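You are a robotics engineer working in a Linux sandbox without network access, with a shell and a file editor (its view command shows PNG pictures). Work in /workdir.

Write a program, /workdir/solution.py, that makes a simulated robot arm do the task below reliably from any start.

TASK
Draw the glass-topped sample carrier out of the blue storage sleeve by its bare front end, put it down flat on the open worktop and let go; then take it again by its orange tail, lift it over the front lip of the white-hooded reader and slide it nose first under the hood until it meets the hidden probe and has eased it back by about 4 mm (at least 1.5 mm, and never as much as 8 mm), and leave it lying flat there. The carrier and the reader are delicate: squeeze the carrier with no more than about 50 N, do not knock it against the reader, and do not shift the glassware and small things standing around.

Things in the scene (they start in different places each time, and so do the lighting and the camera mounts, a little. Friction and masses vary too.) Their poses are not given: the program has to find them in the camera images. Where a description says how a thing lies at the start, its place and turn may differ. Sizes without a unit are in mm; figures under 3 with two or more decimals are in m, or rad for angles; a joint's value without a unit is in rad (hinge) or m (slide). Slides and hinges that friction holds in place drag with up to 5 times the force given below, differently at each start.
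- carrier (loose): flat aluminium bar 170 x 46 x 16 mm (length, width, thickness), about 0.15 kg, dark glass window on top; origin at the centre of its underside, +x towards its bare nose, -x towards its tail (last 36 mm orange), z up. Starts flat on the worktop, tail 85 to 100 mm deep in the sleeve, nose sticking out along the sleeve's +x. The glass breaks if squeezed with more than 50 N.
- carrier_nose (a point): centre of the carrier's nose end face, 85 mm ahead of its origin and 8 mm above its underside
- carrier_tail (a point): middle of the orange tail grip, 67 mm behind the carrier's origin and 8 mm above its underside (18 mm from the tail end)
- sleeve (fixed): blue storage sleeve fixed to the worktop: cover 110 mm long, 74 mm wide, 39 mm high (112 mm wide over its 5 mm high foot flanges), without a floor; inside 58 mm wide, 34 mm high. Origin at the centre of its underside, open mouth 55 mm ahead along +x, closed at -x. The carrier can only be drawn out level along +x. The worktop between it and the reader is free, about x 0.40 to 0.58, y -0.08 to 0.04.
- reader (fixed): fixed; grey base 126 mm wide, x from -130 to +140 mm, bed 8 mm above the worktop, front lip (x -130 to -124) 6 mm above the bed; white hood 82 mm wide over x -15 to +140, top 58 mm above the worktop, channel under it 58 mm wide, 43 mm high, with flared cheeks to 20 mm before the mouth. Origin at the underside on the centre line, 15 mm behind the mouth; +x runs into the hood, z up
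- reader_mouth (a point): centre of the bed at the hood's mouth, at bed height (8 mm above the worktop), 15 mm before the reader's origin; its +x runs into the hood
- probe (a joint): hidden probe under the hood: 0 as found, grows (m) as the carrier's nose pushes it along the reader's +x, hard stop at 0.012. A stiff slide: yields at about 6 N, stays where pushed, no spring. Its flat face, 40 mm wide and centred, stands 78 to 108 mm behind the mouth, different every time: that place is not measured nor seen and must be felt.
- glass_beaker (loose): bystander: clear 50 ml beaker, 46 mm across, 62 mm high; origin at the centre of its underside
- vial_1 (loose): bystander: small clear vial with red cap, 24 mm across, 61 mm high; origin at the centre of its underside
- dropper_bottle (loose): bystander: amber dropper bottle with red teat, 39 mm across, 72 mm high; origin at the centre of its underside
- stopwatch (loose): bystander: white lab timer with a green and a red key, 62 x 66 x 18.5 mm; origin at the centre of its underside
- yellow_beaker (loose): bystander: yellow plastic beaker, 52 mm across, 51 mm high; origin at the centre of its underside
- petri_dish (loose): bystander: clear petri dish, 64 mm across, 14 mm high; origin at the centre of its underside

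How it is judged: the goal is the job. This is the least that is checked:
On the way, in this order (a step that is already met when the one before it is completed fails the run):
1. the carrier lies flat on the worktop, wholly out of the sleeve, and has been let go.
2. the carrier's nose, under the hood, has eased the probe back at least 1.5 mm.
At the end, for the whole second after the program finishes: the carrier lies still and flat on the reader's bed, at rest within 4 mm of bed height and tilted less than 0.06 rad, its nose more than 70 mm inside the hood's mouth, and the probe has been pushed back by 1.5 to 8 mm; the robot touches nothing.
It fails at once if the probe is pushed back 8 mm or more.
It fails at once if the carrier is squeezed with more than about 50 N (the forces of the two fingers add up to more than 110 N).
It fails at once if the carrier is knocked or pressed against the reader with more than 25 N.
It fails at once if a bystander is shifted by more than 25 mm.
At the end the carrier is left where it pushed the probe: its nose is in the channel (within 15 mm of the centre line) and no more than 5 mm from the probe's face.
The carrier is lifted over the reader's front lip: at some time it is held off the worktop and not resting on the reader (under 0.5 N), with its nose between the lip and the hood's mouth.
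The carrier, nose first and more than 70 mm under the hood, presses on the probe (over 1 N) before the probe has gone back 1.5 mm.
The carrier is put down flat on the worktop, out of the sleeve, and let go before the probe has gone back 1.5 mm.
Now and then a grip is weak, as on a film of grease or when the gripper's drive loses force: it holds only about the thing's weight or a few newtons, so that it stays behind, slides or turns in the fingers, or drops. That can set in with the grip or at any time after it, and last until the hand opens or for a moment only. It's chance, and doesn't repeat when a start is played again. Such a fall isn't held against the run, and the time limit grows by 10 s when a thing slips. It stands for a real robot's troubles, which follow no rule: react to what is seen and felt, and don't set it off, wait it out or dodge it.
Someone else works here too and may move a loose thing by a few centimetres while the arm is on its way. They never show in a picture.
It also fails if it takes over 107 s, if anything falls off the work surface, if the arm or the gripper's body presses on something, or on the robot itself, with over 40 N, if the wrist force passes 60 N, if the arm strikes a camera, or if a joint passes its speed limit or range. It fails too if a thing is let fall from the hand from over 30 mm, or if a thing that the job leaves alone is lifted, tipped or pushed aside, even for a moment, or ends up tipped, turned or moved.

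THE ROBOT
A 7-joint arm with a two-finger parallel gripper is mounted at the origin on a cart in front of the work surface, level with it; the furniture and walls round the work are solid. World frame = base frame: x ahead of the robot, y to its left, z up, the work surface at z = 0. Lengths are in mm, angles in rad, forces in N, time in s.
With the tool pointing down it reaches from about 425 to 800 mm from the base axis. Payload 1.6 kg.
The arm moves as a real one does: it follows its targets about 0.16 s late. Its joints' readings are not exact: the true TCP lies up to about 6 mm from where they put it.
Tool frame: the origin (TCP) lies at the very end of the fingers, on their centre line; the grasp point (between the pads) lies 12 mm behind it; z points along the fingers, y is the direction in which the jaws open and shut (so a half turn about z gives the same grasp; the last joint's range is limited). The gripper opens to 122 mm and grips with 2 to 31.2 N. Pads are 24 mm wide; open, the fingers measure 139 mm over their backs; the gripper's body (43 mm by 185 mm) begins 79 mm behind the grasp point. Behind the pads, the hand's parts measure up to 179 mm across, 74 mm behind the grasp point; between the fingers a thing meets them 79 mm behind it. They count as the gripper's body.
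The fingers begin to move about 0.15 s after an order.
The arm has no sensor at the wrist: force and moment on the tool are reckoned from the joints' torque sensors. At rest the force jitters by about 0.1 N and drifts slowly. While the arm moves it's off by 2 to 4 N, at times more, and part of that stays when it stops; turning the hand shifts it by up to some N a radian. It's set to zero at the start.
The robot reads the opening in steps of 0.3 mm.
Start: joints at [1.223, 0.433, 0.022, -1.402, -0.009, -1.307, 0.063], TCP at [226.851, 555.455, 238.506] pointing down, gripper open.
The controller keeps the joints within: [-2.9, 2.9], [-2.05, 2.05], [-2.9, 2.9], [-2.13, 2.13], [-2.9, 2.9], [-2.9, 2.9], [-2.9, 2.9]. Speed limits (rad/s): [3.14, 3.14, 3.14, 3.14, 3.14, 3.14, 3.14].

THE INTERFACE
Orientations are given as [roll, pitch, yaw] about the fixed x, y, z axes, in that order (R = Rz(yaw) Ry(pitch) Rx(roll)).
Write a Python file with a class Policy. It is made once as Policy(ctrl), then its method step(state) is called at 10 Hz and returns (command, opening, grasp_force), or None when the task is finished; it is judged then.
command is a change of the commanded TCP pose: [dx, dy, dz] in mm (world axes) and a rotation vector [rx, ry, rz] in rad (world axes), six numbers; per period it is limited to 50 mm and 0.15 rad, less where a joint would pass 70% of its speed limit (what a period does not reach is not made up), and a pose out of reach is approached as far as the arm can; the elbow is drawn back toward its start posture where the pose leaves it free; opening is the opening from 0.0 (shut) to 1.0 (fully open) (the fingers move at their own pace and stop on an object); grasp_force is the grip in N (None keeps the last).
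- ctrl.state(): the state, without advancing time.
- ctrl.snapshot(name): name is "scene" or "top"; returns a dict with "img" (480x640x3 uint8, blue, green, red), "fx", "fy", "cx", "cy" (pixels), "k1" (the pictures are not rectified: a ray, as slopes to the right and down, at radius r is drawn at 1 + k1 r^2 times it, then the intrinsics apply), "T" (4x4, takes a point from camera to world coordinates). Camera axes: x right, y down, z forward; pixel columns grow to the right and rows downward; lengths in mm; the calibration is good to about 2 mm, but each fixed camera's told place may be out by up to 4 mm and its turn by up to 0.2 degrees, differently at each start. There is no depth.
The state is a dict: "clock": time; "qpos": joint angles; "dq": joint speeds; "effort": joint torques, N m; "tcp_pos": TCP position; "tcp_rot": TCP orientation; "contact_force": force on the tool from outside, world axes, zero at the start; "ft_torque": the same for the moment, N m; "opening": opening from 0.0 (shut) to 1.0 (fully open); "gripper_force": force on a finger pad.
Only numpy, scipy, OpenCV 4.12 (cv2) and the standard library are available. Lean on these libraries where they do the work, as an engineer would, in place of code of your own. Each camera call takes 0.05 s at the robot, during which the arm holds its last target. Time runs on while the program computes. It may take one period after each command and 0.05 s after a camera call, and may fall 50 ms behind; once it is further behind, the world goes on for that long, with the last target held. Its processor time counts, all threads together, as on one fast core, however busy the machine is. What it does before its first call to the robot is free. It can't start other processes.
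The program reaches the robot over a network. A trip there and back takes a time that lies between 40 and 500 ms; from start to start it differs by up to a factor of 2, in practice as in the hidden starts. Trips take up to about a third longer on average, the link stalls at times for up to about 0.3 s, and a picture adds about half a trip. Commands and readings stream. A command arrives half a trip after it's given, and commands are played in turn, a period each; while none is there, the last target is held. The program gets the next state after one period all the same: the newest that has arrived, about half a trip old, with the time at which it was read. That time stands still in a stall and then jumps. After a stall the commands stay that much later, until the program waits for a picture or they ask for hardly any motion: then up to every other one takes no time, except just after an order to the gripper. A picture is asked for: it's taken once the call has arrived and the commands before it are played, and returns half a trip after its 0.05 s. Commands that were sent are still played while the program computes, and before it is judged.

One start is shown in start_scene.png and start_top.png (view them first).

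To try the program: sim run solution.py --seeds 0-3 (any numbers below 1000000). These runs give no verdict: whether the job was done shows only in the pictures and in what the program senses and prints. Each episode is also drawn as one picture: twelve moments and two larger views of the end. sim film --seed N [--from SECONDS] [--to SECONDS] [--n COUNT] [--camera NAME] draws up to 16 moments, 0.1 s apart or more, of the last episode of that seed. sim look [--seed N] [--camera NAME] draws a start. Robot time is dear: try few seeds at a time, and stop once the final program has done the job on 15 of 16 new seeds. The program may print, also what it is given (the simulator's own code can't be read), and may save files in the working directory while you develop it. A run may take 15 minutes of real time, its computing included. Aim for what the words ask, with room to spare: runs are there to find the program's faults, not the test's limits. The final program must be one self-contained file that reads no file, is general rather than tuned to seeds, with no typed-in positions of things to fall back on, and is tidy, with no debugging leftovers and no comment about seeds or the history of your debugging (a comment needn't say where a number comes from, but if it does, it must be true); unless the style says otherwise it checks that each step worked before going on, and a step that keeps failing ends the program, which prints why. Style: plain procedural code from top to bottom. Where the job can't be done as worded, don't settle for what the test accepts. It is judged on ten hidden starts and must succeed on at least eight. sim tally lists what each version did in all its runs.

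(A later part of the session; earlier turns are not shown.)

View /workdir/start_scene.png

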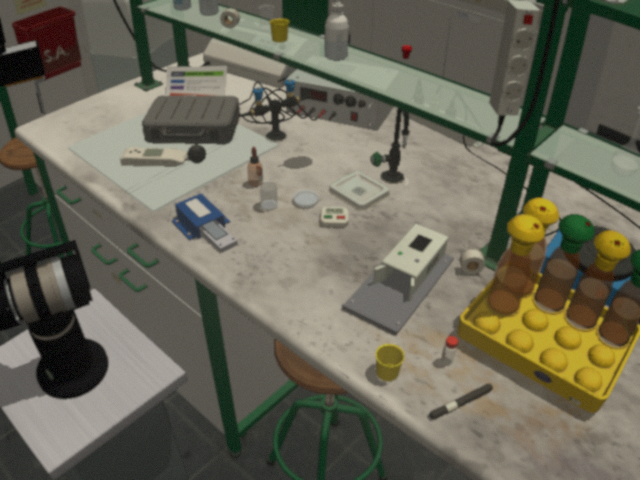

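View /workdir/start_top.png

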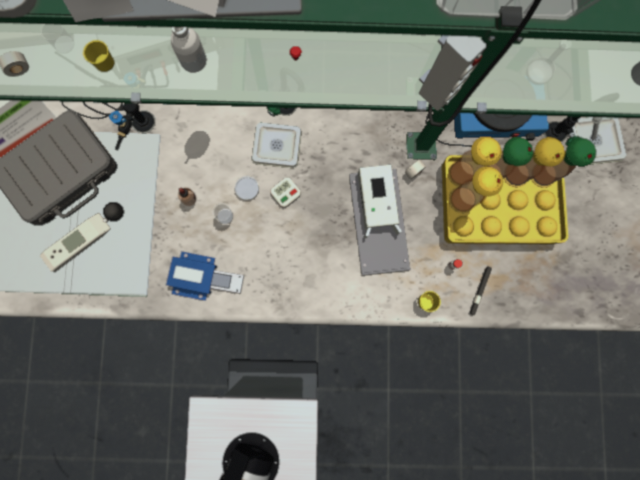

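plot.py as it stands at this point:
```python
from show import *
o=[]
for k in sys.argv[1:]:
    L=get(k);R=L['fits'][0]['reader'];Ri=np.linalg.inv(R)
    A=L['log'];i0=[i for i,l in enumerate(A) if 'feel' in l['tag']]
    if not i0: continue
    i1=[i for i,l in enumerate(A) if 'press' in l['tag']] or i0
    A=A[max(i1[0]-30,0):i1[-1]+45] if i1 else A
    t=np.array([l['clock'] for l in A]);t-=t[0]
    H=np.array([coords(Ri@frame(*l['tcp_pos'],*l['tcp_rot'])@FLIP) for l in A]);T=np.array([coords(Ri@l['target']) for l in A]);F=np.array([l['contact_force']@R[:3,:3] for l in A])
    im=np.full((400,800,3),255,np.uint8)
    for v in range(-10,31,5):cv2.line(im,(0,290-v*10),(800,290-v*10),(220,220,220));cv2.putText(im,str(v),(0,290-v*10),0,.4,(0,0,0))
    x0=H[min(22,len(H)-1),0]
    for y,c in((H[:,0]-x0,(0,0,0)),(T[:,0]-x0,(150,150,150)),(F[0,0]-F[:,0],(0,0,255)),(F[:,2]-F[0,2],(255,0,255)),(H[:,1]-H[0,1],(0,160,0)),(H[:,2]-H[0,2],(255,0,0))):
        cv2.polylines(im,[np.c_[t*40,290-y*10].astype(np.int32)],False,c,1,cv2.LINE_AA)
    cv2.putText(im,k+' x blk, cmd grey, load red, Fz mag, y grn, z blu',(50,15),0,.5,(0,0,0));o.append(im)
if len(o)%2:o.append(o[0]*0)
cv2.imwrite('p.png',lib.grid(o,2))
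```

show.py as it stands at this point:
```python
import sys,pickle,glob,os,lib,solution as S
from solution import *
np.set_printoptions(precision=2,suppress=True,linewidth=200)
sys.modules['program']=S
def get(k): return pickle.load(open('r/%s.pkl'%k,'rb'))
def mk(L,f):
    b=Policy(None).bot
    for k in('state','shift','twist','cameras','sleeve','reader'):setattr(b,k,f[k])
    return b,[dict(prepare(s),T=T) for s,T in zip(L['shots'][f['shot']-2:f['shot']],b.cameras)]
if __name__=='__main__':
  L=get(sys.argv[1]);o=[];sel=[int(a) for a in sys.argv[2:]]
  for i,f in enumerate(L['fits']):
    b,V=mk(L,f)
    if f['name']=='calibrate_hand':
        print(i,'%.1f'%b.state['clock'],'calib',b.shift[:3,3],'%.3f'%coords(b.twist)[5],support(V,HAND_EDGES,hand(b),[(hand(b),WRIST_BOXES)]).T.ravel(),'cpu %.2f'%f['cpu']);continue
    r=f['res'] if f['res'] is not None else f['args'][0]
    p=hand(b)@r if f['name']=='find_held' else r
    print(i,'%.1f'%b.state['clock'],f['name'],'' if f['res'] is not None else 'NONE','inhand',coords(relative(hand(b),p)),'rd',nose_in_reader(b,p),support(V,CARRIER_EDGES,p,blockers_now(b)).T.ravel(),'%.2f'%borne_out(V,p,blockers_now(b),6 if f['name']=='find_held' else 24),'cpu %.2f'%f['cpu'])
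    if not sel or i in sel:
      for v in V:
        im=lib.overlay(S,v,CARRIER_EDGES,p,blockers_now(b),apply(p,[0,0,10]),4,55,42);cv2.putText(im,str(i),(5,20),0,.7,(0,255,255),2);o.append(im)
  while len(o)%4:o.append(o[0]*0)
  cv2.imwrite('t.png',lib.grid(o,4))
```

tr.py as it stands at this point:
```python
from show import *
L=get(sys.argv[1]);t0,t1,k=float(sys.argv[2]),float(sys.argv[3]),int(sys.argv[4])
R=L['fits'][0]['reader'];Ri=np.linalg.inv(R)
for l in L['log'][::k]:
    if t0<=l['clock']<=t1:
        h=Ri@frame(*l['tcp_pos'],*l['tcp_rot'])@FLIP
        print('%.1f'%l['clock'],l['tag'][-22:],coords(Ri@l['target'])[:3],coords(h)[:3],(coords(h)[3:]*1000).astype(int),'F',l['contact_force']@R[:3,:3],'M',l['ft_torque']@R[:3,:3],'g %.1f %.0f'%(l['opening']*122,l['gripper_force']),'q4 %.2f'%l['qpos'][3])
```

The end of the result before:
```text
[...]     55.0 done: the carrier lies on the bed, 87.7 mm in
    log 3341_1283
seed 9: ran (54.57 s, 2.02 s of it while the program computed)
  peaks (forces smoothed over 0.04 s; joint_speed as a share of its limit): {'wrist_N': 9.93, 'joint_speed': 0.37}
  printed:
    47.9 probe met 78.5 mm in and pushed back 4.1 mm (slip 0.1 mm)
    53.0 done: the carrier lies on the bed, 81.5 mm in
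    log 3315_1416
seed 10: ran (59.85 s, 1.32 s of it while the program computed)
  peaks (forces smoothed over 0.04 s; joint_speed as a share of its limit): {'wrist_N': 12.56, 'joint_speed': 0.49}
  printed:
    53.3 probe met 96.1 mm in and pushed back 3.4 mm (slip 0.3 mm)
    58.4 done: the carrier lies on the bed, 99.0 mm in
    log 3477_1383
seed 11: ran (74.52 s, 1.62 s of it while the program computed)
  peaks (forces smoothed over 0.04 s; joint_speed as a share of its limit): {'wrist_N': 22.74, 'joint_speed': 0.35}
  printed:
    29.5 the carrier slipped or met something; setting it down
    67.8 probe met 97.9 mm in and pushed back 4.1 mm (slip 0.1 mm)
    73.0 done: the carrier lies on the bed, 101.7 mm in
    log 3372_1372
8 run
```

```bash
cd /workdir; python3 plot.py 3614_1363 3352_1357 3439_1550 3614_1248 3341_1283 3315_1416 3477_1383 3372_1372; for k in 3614_1363 3352_1357 3439_1550 3614_1248 3341_1283 3315_1416 3477_1383 3372_1372; do echo $k; python3 show.py $k | cut -c1-160; done; python3 tr.py 3372_1372 22 34 3
```

View /workdir/p.png

View /workdir/t.png

```text
3614_1363
0 0.0 find_lying  inhand [-296.73 -402.93 -235.21    0.     -0.     -2.99] rd [-140.93  295.17    0.      0.      0.     -1.75] [24 28 26 28] 0.93 cpu 0.04
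1 7.6 calib [-6.64  0.94  2.98] 0.014 [32 32 36 37] cpu 0.09
2 7.6 find_lying  inhand [ 15.06  26.   -66.74   0.01  -0.    -0.02] rd [-141.16  295.18    0.      0.      0.     -1.75] [23 28 26 28] 0.93 cpu 0.06
3 20.1 calib [-6.71  1.42  3.09] 0.015 [37 37 36 38] cpu 0.03
4 20.1 find_lying  inhand [119.28  12.56 -62.62   0.01  -0.    -0.03] rd [-153.72  180.06    0.      0.      0.     -1.75] [63 64 58 64] 0.91 cpu 0.04
5 26.2 find_held  inhand [67.56  0.27 -4.24  0.    0.02  0.  ] rd [-153.24  179.92   24.39   -0.      0.02   -1.74] [50 51 56 59] 0.92 cpu 0.11
6 28.7 find_held  inhand [67.02  1.62 -3.97  0.    0.01  0.  ] rd [-63.53 110.97  28.05  -0.    -0.    -1.3 ] [44 44 49 51] 0.95 cpu 0.09
7 32.4 find_held  inhand [73.15  2.38 -4.04  0.    0.01  0.  ] rd [-9.95  1.13 22.5  -0.01  0.    0.  ] [32 37 14 14] 1.00 cpu 0.03
8 37.7 find_held  inhand [72.74  2.37 -4.04  0.    0.01  0.  ] rd [66.6   0.08 11.58 -0.01  0.    0.  ] [0 6 8 9] 0.78 cpu 0.01
9 47.2 find_held  inhand [72.56  2.37 -4.04  0.    0.01  0.  ] rd [92.15 -1.92 11.19 -0.    0.    0.  ] [0 2 8 8] 1.00 cpu 0.01
10 55.9 find_held  inhand [73.38  2.38 -4.05  0.    0.01  0.  ] rd [95.02  0.52 11.51 -0.01  0.    0.  ] [0 1 8 9] 0.78 cpu 0.01
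11 61.1 calib [-6.22  3.38  4.45] 0.016 [26 27 33 34] cpu 0.04
12 61.1 find_lying  inhand [ 70.11 -44.88 -64.88   0.01  -0.     0.  ] rd [95.29  0.84  8.    0.    0.    0.  ] [ 8  8 28 28] 1.00 cpu 0.05
3352_1357
0 0.0 find_lying  inhand [-301.96 -363.86 -235.42    0.     -0.     -2.9 ] rd [-130.57  260.46    0.      0.      0.     -1.56] [21 26 23 26] 0.84 cpu 0.03
1 7.1 calib [-3.54 -0.03  0.96] 0.013 [40 40 33 37] cpu 0.04
2 7.1 find_lying  inhand [ 16.    15.05 -63.76   0.01  -0.    -0.01] rd [-130.6   260.46    0.      0.      0.     -1.56] [21 26 23 26] 0.84 cpu 0.04
3 20.0 calib [-3.45  0.36  1.86] 0.013 [37 37 31 36] cpu 0.04
4 20.0 find_lying  inhand [119.98   2.39 -64.83   0.01  -0.    -0.04] rd [-104.16  136.06    0.      0.      0.     -1.46] [59 64 57 64] 0.84 cpu 0.05
5 26.2 find_held  inhand [67.99  0.31 -5.39 -0.    0.01 -0.  ] rd [-103.9   136.68   25.81   -0.01    0.01   -1.46] [47 50 56 58] 0.97 cpu 0.10
6 30.5 find_held  inhand [72.36  2.95 -5.44 -0.    0.01 -0.01] rd [-11.63   2.65  23.49  -0.01   0.    -0.  ] [36 40 28 28] 1.00 cpu 0.04
7 35.7 find_held  inhand [72.98  2.95 -5.44 -0.    0.01 -0.01] rd [67.73  0.39 12.62 -0.01  0.    0.  ] [1 3 7 7] 1.00 cpu 0.01
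8 44.7 find_held  inhand [73.2   2.95 -5.44 -0.    0.01 -0.01] rd [93.38 -0.31 11.56  0.    0.   -0.  ] [0 0 7 7] 1.00 cpu 0.01
9 49.9 find_held  inhand [72.92  2.95 -5.44 -0.    0.01 -0.01] rd [95.04  0.23 13.73 -0.01  0.    0.  ] [0 0 7 7] 1.00 cpu 0.01
10 55.2 calib [-2.36  3.65  2.75] 0.021 [28 28 27 27] cpu 0.04
11 55.2 find_lying  inhand [ 71.94 -47.81 -65.48   0.01  -0.    -0.01] rd [94.33  0.16  8.    0.    0.   -0.  ] [ 6  6 20 27] 0.54 cpu 0.92
3439_1550
0 0.0 find_lying  inhand [-315.8  -380.79 -235.29    0.     -0.     -2.82] rd [-98.48 339.32   0.     0.     0.    -1.73] [27 30 28 30] 0.93 cpu 0.03
1 6.9 calib [-2.31  1.46  2.39] 0.021 [35 38 31 37] cpu 0.05
2 6.9 find_lying  inhand [ 18.63   7.05 -65.95   0.01  -0.    -0.02] rd [-98.49 339.33   0.     0.     0.    -1.73] [27 30 28 30] 0.93 cpu 0.05
3 19.6 calib [-2.6   2.19  2.77] 0.022 [36 38 28 37] cpu 0.05
4 19.6 find_lying  inhand [116.48   5.57 -63.13   0.01  -0.    -0.  ] rd [-111.32  231.73    0.      0.      0.     -1.72] [61 64 60 64] 0.95 cpu 0.05
5 25.6 find_held  inhand [67.61  0.76 -4.38 -0.    0.01 -0.01] rd [-111.51  232.37   25.53   -0.01    0.01   -1.73] [48 51 53 54] 0.98 cpu 0.10
6 28.0 find_held  inhand [68.52  2.21 -3.84 -0.    0.   -0.01] rd [-63.45 109.79  28.15  -0.01  -0.01  -1.3 ] [43 44 50 50] 1.00 cpu 0.09
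7 31.4 find_held  inhand [73.71  0.51 -3.85 -0.    0.   -0.02] rd [-10.78  -2.01  22.75  -0.01   0.    -0.01] [29 40  9 10] 0.81 cpu 0.03
8 36.4 find_held  inhand [74.4   0.49 -3.85 -0.    0.   -0.02] rd [67.76  0.2  11.85 -0.01  0.    0.  ] [ 0  7 11 11] 1.00 cpu 0.02
9 41.3 find_held  inhand [74.28  0.49 -3.85 -0.    0.   -0.02] rd [78.47 -1.95 11.61 -0.    0.   -0.  ] [ 0  5 11 11] 1.00 cpu 0.02
10 50.1 find_held  inhand [74.01  0.5  -3.85 -0.    0.   -0.02] rd [81.29  0.01 13.26 -0.01  0.    0.  ] [ 0  4 11 11] 1.00 cpu 0.01
11 55.2 calib [0.17 3.6  3.9 ] 0.018 [29 29 33 33] cpu 0.04
12 55.2 find_lying  inhand [ 61.9  -43.21 -65.     0.01  -0.     0.03] rd [82.12  2.62  8.    0.    0.    0.02] [ 9  9 31 32] 0.98 cpu 0.04
3614_1248
0 0.0 find_lying  inhand [-273.21 -394.17 -235.32    0.     -0.     -2.87] rd [-176.3   310.54    0.      0.      0.     -1.55] [27 28 26 28] 0.95 cpu 0.04
1 6.9 calib [-4.02  0.32  3.58] 0.018 [33 34 35 35] cpu 0.03
2 6.9 find_lying  inhand [ 17.08  12.87 -67.43   0.01  -0.    -0.02] rd [-176.31  310.52    0.      0.      0.     -1.55] [27 28 25 28] 0.93 cpu 0.04
3 19.9 calib [-3.98  0.61  3.87] 0.021 [34 34 35 35] cpu 0.03
4 19.9 find_lying  inhand [126.32   7.24 -63.     0.01  -0.     0.  ] rd [-173.23  190.29    0.      0.      0.     -1.55] [62 64 58 64] 0.92 cpu 0.05
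5 26.1 find_held  inhand [68.08  0.6  -3.94 -0.    0.01 -0.  ] rd [-173.32  190.07   25.47   -0.01    0.01   -1.55] [49 51 56 58] 0.97 cpu 0.11
6 28.9 find_held  inhand [67.71  2.08 -3.56 -0.    0.   -0.01] rd [-63.69 111.13  27.38  -0.01  -0.    -1.3 ] [44 44 44 51] 0.82 cpu 0.09
7 32.8 find_held  inhand [73.84  2.5  -3.56 -0.    0.   -0.01] rd [-9.94  0.32 22.57 -0.01  0.   -0.  ] [31 35 20 20] 1.00 cpu 0.03
8 37.9 find_held  inhand [73.58  2.5  -3.56 -0.    0.   -0.01] rd [66.71  0.15 11.62 -0.01  0.    0.  ] [0 5 8 8] 1.00 cpu 0.01
9 45.2 find_held  inhand [73.66  2.5  -3.56 -0.    0.   -0.01] rd [85.8  -2.08 11.03 -0.    0.   -0.01] [0 3 8 8] 1.00 cpu 0.01
10 53.5 find_held  inhand [73.49  2.5  -3.56 -0.    0.   -0.01] rd [88.65  0.73 13.34 -0.01  0.    0.  ] [0 2 8 9] 0.89 cpu 0.02
11 58.8 calib [-2.56  3.84  3.72] 0.020 [27 27 30 30] cpu 0.03
12 58.8 find_lying  inhand [ 73.86 -44.24 -63.41   0.01  -0.     0.02] rd [89.78  3.23  8.    0.    0.    0.02] [ 7  7 29 29] 1.00 cpu 0.03
3341_1283
0 0.0 find_lying  inhand [-291.57 -365.68 -235.41    0.     -0.     -2.62] rd [-141.42  310.69    0.      0.      0.     -1.29] [28 30 28 30] 0.93 cpu 0.04
1 5.9 calib [-1.49  0.78  2.86] 0.015 [34 34 30 32] cpu 0.04
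2 5.9 find_lying  inhand [ 17.19 -11.23 -66.75   0.01  -0.    -0.03] rd [-142.4   310.39    0.      0.      0.     -1.31] [25 30 27 30] 0.85 cpu 0.05
3 18.4 calib [-1.65  1.71  2.82] 0.017 [32 33 29 34] cpu 0.04
4 18.4 find_lying  inhand [117.45  -2.   -63.14   0.01  -0.    -0.01] rd [-112.34  202.11    0.      0.      0.     -1.33] [61 64 62 64] 0.97 cpu 0.06
5 24.5 find_held  inhand [67.71  0.64 -4.41 -0.    0.01  0.  ] rd [-111.82  202.53   24.74   -0.01    0.02   -1.33] [49 50 52 56] 0.93 cpu 0.11
6 27.0 find_held  inhand [67.15  1.3  -4.06 -0.    0.01 -0.  ] rd [-64.72 110.95  27.13  -0.01  -0.    -1.3 ] [44 44 48 51] 0.91 cpu 0.14
7 30.7 find_held  inhand [71.92  1.36 -4.1  -0.    0.01 -0.  ] rd [-11.31   0.54  22.51  -0.01   0.     0.  ] [33 37 23 23] 1.00 cpu 0.03
8 35.7 find_held  inhand [71.92  1.36 -4.1  -0.    0.01 -0.  ] rd [66.85  0.18 11.53 -0.01  0.    0.  ] [0 5 8 8] 1.00 cpu 0.01
9 42.6 find_held  inhand [72.08  1.36 -4.1  -0.    0.01 -0.  ] rd [84.27 -0.49 10.96  0.    0.   -0.  ] [0 3 8 8] 1.00 cpu 0.01
10 50.0 find_held  inhand [71.96  1.36 -4.1  -0.    0.01 -0.  ] rd [85.92 -0.18 12.02 -0.01  0.    0.  ] [0 2 8 8] 1.00 cpu 0.01
11 55.0 calib [-0.13  3.53  3.16] 0.018 [27 27 32 33] cpu 0.04
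12 55.0 find_lying  inhand [ 73.99 -44.91 -63.98   0.01  -0.     0.  ] rd [87.73  2.2   8.    0.    0.    0.01] [ 6  6 29 30] 0.93 cpu 0.04
3315_1416
0 0.0 find_lying  inhand [-273.64 -447.9  -235.05    0.     -0.     -2.6 ] rd [-107.88  279.27    0.      0.      0.     -1.19] [29 30 27 30] 0.93 cpu 0.04
1 6.7 calib [-0.2   3.74  3.41] 0.011 [32 32 28 32] cpu 0.04
2 6.7 find_lying  inhand [ 19.49 -15.83 -67.36   0.01  -0.    -0.01] rd [-107.9   279.3     0.      0.      0.     -1.19] [29 30 26 30] 0.92 cpu 0.03
3 19.6 calib [-0.51  3.71  3.82] 0.016 [34 34 38 39] cpu 0.04
4 19.6 find_lying  inhand [114.82  17.32 -63.07   0.01  -0.    -0.  ] rd [-148.77  146.18    0.      0.      0.     -1.71] [63 64 59 64] 0.95 cpu 0.04
5 25.7 find_held  inhand [67.95  0.29 -4.19  0.    0.01 -0.  ] rd [-148.95  146.27   24.32   -0.01    0.02   -1.71] [51 52 57 60] 0.96 cpu 0.10
6 30.4 find_held  inhand [72.18  1.96 -4.26  0.    0.01  0.  ] rd [-11.85   2.53  22.46  -0.01   0.     0.01] [30 30 28 28] 1.00 cpu 0.03
7 35.5 find_held  inhand [71.47  1.96 -4.25  0.    0.01  0.  ] rd [66.28  0.15 11.51 -0.01  0.    0.  ] [0 0 6 6] 1.00 cpu 0.01
8 41.1 find_held  inhand [71.59  1.96 -4.25  0.    0.01  0.  ] rd [78.52 -0.16 10.93  0.    0.    0.  ] [0 0 6 6] 1.00 cpu 0.02
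9 47.9 find_held  inhand [71.51  1.96 -4.25  0.    0.01  0.  ] rd [80.44 -0.06 11.9  -0.01  0.    0.  ] [0 0 6 6] 1.00 cpu 0.01
10 53.0 calib [0.39 5.4  2.56] 0.015 [28 28 31 32] cpu 0.05
11 53.0 find_lying  inhand [ 77.88 -44.05 -62.26   0.01  -0.    -0.01] rd [81.46 -0.88  8.    0.    0.   -0.01] [ 7  7 30 31] 0.93 cpu 0.04
3477_1383
0 0.0 find_lying  inhand [-311.32 -393.08 -235.22    0.     -0.     -2.92] rd [-125.85  231.03    0.      0.      0.     -1.62] [27 28 26 28] 0.95 cpu 0.04
1 6.6 calib [-2.76  1.59  3.55] 0.012 [39 39 36 37] cpu 0.04
2 6.6 find_lying  inhand [ 17.66  16.2  -67.25   0.01  -0.    -0.01] rd [-125.9   231.05    0.      0.      0.     -1.62] [27 28 26 28] 0.95 cpu 0.04
3 19.0 calib [-2.73  2.49  3.37] 0.016 [38 38 34 37] cpu 0.04
4 19.0 find_lying  inhand [118.13   7.33 -62.84   0.01  -0.     0.  ] rd [-125.87  114.77    0.      0.      0.     -1.6 ] [63 64 58 64] 0.91 cpu 0.04
5 24.9 find_held  inhand [67.6   0.59 -4.2   0.    0.01 -0.  ] rd [-126.06  115.12   25.65   -0.      0.01   -1.6 ] [51 51 52 55] 0.95 cpu 0.10
6 29.2 find_held  inhand [71.75  2.15 -4.23  0.    0.01 -0.01] rd [-12.2    0.68  22.6   -0.01   0.    -0.  ] [35 36 22 23] 0.97 cpu 0.04
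7 34.4 find_held  inhand [71.94  2.15 -4.23  0.    0.01 -0.01] rd [67.02  0.16 10.94 -0.01  0.    0.  ] [0 0 7 7] 1.00 cpu 0.01
8 44.4 find_held  inhand [72.18  2.15 -4.23  0.    0.01 -0.01] rd [96.13 -0.34 10.71  0.    0.    0.  ] [0 0 7 7] 1.00 cpu 0.01
9 53.3 find_held  inhand [71.88  2.15 -4.23  0.    0.01 -0.01] rd [97.46  0.68 11.69 -0.01  0.    0.  ] [0 0 7 7] 1.00 cpu 0.02
10 58.4 calib [-1.64  4.21  3.68] 0.015 [27 27 22 27] cpu 0.07
11 58.4 find_lying  inhand [ 73.04 -43.32 -63.96   0.01  -0.     0.01] rd [98.99  1.91  8.    0.    0.    0.01] [ 6  6 27 27] 1.00 cpu 0.03
3372_1372
0 0.0 find_lying  inhand [-310.08 -356.9  -235.4     0.     -0.     -3.  ] rd [-205.67  291.23    0.      0.      0.     -1.77] [26 27 25 27] 0.94 cpu 0.03
1 6.4 calib [-7.73  0.2   2.25] 0.015 [41 41 32 39] cpu 0.04
2 6.4 find_lying  inhand [ 13.47  30.14 -65.42   0.01  -0.    -0.05] rd [-206.27  291.62    0.      0.      0.     -1.81] [24 27 22 27] 0.81 cpu 0.04
3 19.3 calib [-7.42  1.48  2.27] 0.017 [37 37 29 33] cpu 0.07
4 19.3 find_lying  inhand [119.56  -3.21 -63.8    0.01  -0.    -0.03] rd [-175.25  159.71    0.      0.      0.     -1.47] [63 64 62 64] 0.98 cpu 0.05
5 25.4 find_held  inhand [67.82  1.61 -4.55 -0.    0.01 -0.02] rd [-175.5   160.1    26.15   -0.01    0.01   -1.49] [45 50 47 54] 0.88 cpu 0.09
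6 28.2 find_held  inhand [67.15  2.83 -4.57  0.    0.01 -0.02] rd [-63.79 111.18  26.76  -0.01   0.    -1.3 ] [42 44 48 50] 0.96 cpu 0.11
7 33.5 calib [-6.34  2.18  2.82] 0.021 [17 21 22 23] cpu 0.05
8 33.5 find_lying  inhand [101.94 -21.87 -65.36   0.01  -0.     0.06] rd [-45.56  78.58   0.     0.     0.    -0.89] [55 57 57 64] 0.74 cpu 0.10
9 39.6 find_held  inhand [68.6  -0.35 -3.99 -0.   -0.   -0.01] rd [-45.64  78.08  27.2   -0.01   0.    -0.89] [42 43 46 51] 0.94 cpu 0.09
10 43.0 find_held  inhand [71.74  1.81 -3.99 -0.   -0.   -0.02] rd [-12.79   1.43  23.12  -0.01   0.    -0.01] [28 34 12 14] 0.78 cpu 0.04
11 48.1 find_held  inhand [71.26  1.82 -3.99 -0.   -0.   -0.02] rd [66.62  0.21 12.2  -0.01  0.    0.  ] [4 8 9 9] 1.00 cpu 0.01
12 59.0 find_held  inhand [71.16  1.82 -3.99 -0.   -0.   -0.02] rd [98.02 -0.63 10.84  0.    0.   -0.  ] [6 6 9 9] 1.00 cpu 0.01
13 67.8 find_held  inhand [71.11  1.82 -3.99 -0.   -0.   -0.02] rd [100.14   0.13  12.48  -0.01   0.     0.  ] [6 6 9 9] 1.00 cpu 0.01
14 73.0 calib [-6.77  2.41  3.57] 0.020 [30 31 35 35] cpu 0.04
15 73.0 find_lying  inhand [ 71.69 -43.52 -64.94   0.01  -0.     0.03] rd [101.66   2.65   8.     0.     0.     0.03] [ 8  8 25 26] 0.93 cpu 0.03
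22.3 load_reader/grasp/move [-198.64  310.76    1.43] [-198.54  310.84    6.5 ] [   -5     2 -1482] F [-1.34  4.37  0.85] M [-0.12 -0.05  0.03] g 72.1 0 q4 -2.03
22.6 load_reader/grasp/hold [-198.64  310.76    1.23] [-198.56  310.83    2.71] [   -5     2 -1482] F [-0.46  4.01  1.16] M [-0.13 -0.04  0.06] g 72.1 0 q4 -2.03
22.9 d_reader/grasp/set_gap [-198.64  310.76    1.23] [-198.53  310.86    1.87] [   -5     2 -1482] F [-0.25  4.24  1.23] M [-0.14 -0.03  0.09] g 72.1 0 q4 -2.03
23.2 d_reader/grasp/set_gap [-198.64  310.76    1.23] [-198.52  310.86    1.85] [   -5     2 -1482] F [-0.23  4.11  1.16] M [-0.14 -0.03  0.08] g 60.7 0 q4 -2.03
23.5 der/grasp/set_gap/hold [-198.64  310.76    1.23] [-198.62  310.86    1.84] [   -5     2 -1483] F [-0.45  4.2   1.52] M [-0.12 -0.05  0.07] g 45.7 30 q4 -2.03
23.8 r_and_check/steer/move [-198.64  310.77    4.16] [-198.63  310.9     1.83] [   -5     2 -1483] F [-0.45  4.14  1.1 ] M [-0.11 -0.04  0.08] g 45.7 30 q4 -2.03
24.1 r_and_check/steer/move [-198.66  310.8    17.32] [-199.16  310.82    1.86] [   -7     2 -1479] F [0.18 4.02 0.54] M [-0.1  -0.11  0.08] g 45.7 30 q4 -2.03
24.4 r_and_check/steer/move [-198.68  310.84   28.18] [-203.3   309.71   11.04] [  -18     1 -1483] F [-0.85  4.52 -0.04] M [-0.08 -0.05  0.06] g 45.7 30 q4 -2.02
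24.7 er_and_check/look/hold [-198.68  310.84   28.82] [-198.67  310.87   26.16] [   -4     2 -1481] F [-1.85  3.41 -0.04] M [-0.03 -0.04 -0.02] g 45.7 30 q4 -2.01
25.0 r_and_check/steer/move [-197.74  310.23   28.82] [-198.67  311.03   29.26] [   -5     2 -1481] F [-1.55  2.78 -1.57] M [ 0.05 -0.03 -0.03] g 45.7 30 q4 -2.01
25.8 r_and_check/steer/move [-181.65  299.7    28.82] [-198.23  311.1    29.61] [   -5     2 -1481] F [-1.43  2.3  -1.47] M [ 0.06  0.   -0.02] g 45.7 30 q4 -2.01
26.1 r_and_check/steer/move [-161.17  286.03   28.82] [-185.79  305.16   32.82] [    1     2 -1451] F [-2.23  2.49  0.12] M [-0.05 -0.09 -0.05] g 45.7 30 q4 -1.98
26.4 r_and_check/steer/move [-140.63  272.     28.82] [-167.24  290.26   30.23] [   -3     0 -1410] F [-1.81  2.3  -0.94] M [ 0.04 -0.03 -0.03] g 45.7 30 q4 -1.95
26.7 r_and_check/steer/move [-120.96  258.31   28.82] [-146.42  275.83   29.35] [   -5    -1 -1361] F [-1.08  3.39 -1.74] M [0.06 0.01 0.04] g 45.7 30 q4 -1.90
27.0 er_and_check/look/hold [-116.56  255.22   28.82] [-126.23  262.05   29.33] [   -5    -3 -1314] F [-0.52  3.65 -1.25] M [0.02 0.   0.07] g 45.7 30 q4 -1.86
27.3 n/steer_and_check/look [-116.56  255.22   28.82] [-116.35  251.4    29.47] [   -3    -5 -1298] F [ 0.02  2.71 -0.14] M [-0.09 -0.    0.11] g 45.7 30 q4 -1.84
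27.6 n/steer_and_check/look [-116.56  255.22   28.82] [-117.08  256.71   28.15] [   -9    -3 -1287] F [ 0.21  2.27 -0.82] M [0.04 0.01 0.09] g 45.7 30 q4 -1.84
28.5 r_and_check/steer/move [-122.51  239.44   28.82] [-116.52  255.28   29.45] [   -5    -4 -1291] F [-0.38  3.08 -0.22] M [-0.01 -0.02  0.07] g 45.7 30 q4 -1.84
28.8 r_and_check/steer/move [-133.97  206.75   28.81] [-118.82  247.62   29.64] [    0    -5 -1256] F [-1.02  3.61  1.21] M [-0.09 -0.08  0.06] g 45.7 25 q4 -1.86
29.1 r_and_check/steer/move [-144.7   172.56   28.8 ] [-129.32  215.73   29.8 ] [    0    -7 -1156] F [-1.95  2.73  0.82] M [-0.07 -0.09  0.01] g 45.7 25 q4 -1.89
29.4 r_and_check/steer/move [-142.73  197.72   29.73] [-142.73  197.72   29.73] [    0    12 -1028] F [-6.04 16.23  6.51] M [2.27 0.33 0.34] g 45.7 30 q4 -1.93
29.7 der/lower_to_rest/move [-146.29  190.19   30.02] [-146.29  190.19   30.02] [   2   13 -940] F [-2.95  8.48  1.79] M [ 1.26 -0.28  0.69] g 45.7 30 q4 -1.94
30.0 oad_reader/let_go/hold [-146.29  190.19   30.02] [-144.94  193.92   32.24] [  -2   15 -979] F [-1.61  4.66  1.53] M [ 0.15 -0.02  0.18] g 45.7 30 q4 -1.93
30.3 _reader/let_go/set_gap [-146.29  190.19   30.02] [-145.43  190.9    30.76] [  -2   16 -938] F [-2.98  5.58  0.87] M [ 0.33 -0.06  0.18] g 45.7 30 q4 -1.93
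30.6 er/let_go/set_gap/hold [-146.29  190.19   30.02] [-146.14  190.11   30.28] [  -3   15 -944] F [-2.53  4.39  1.1 ] M [-0.08 -0.08  0.1 ] g 47.2 0 q4 -1.94
30.9 oad_reader/let_go/move [-146.25  190.04   30.41] [-144.9   184.74   30.45] [   0   11 -952] F [-1.8   3.92  1.54] M [-0.09 -0.1   0.09] g 61.6 0 q4 -1.94
31.2 oad_reader/let_go/move [-145.59  187.47   37.23] [-146.36  188.67   30.13] [  -3   15 -943] F [-1.77  3.36  1.61] M [-0.12 -0.1   0.09] g 61.9 0 q4 -1.94
31.5 oad_reader/let_go/move [-144.94  184.89   44.06] [-148.89  189.66   34.2 ] [  -7   20 -942] F [-2.04  3.64  0.75] M [-0.1  -0.06  0.1 ] g 61.9 0 q4 -1.94
31.8 ad_reader/inspect/move [-145.3   186.68   52.83] [-145.25  187.63   42.94] [  -5   15 -945] F [-0.31  2.88  1.51] M [-0.1  -0.07  0.12] g 61.9 0 q4 -1.92
32.1 ad_reader/inspect/move [-147.54  218.01   62.06] [-145.49  186.89   49.17] [  -7   16 -947] F [0.14 2.51 0.89] M [-0.08 -0.06  0.12] g 61.9 0 q4 -1.92
32.4 ad_reader/inspect/move [-148.78  238.3    62.06] [-145.33  206.63   63.74] [  -7   12 -958] F [-1.33  1.01  0.62] M [-0.07 -0.03  0.03] g 61.9 0 q4 -1.91
32.7 ader/inspect/look/hold [-148.78  238.3    62.06] [-146.23  237.56   64.06] [  -2    2 -964] F [-0.84  2.84  1.6 ] M [-0.1  -0.08  0.11] g 61.9 0 q4 -1.92
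33.0 load_reader/grasp/move [-148.84  236.98   61.83] [-148.31  238.55   62.89] [  -4    2 -971] F [-0.74  3.49  2.02] M [-0.13 -0.11  0.12] g 61.9 0 q4 -1.92
33.9 load_reader/grasp/move [-149.77  214.45   57.94] [-148.71  238.04   62.57] [  -5    2 -971] F [-0.66  3.47  1.8 ] M [-0.1  -0.1   0.12] g 64.2 0 q4 -1.92
```

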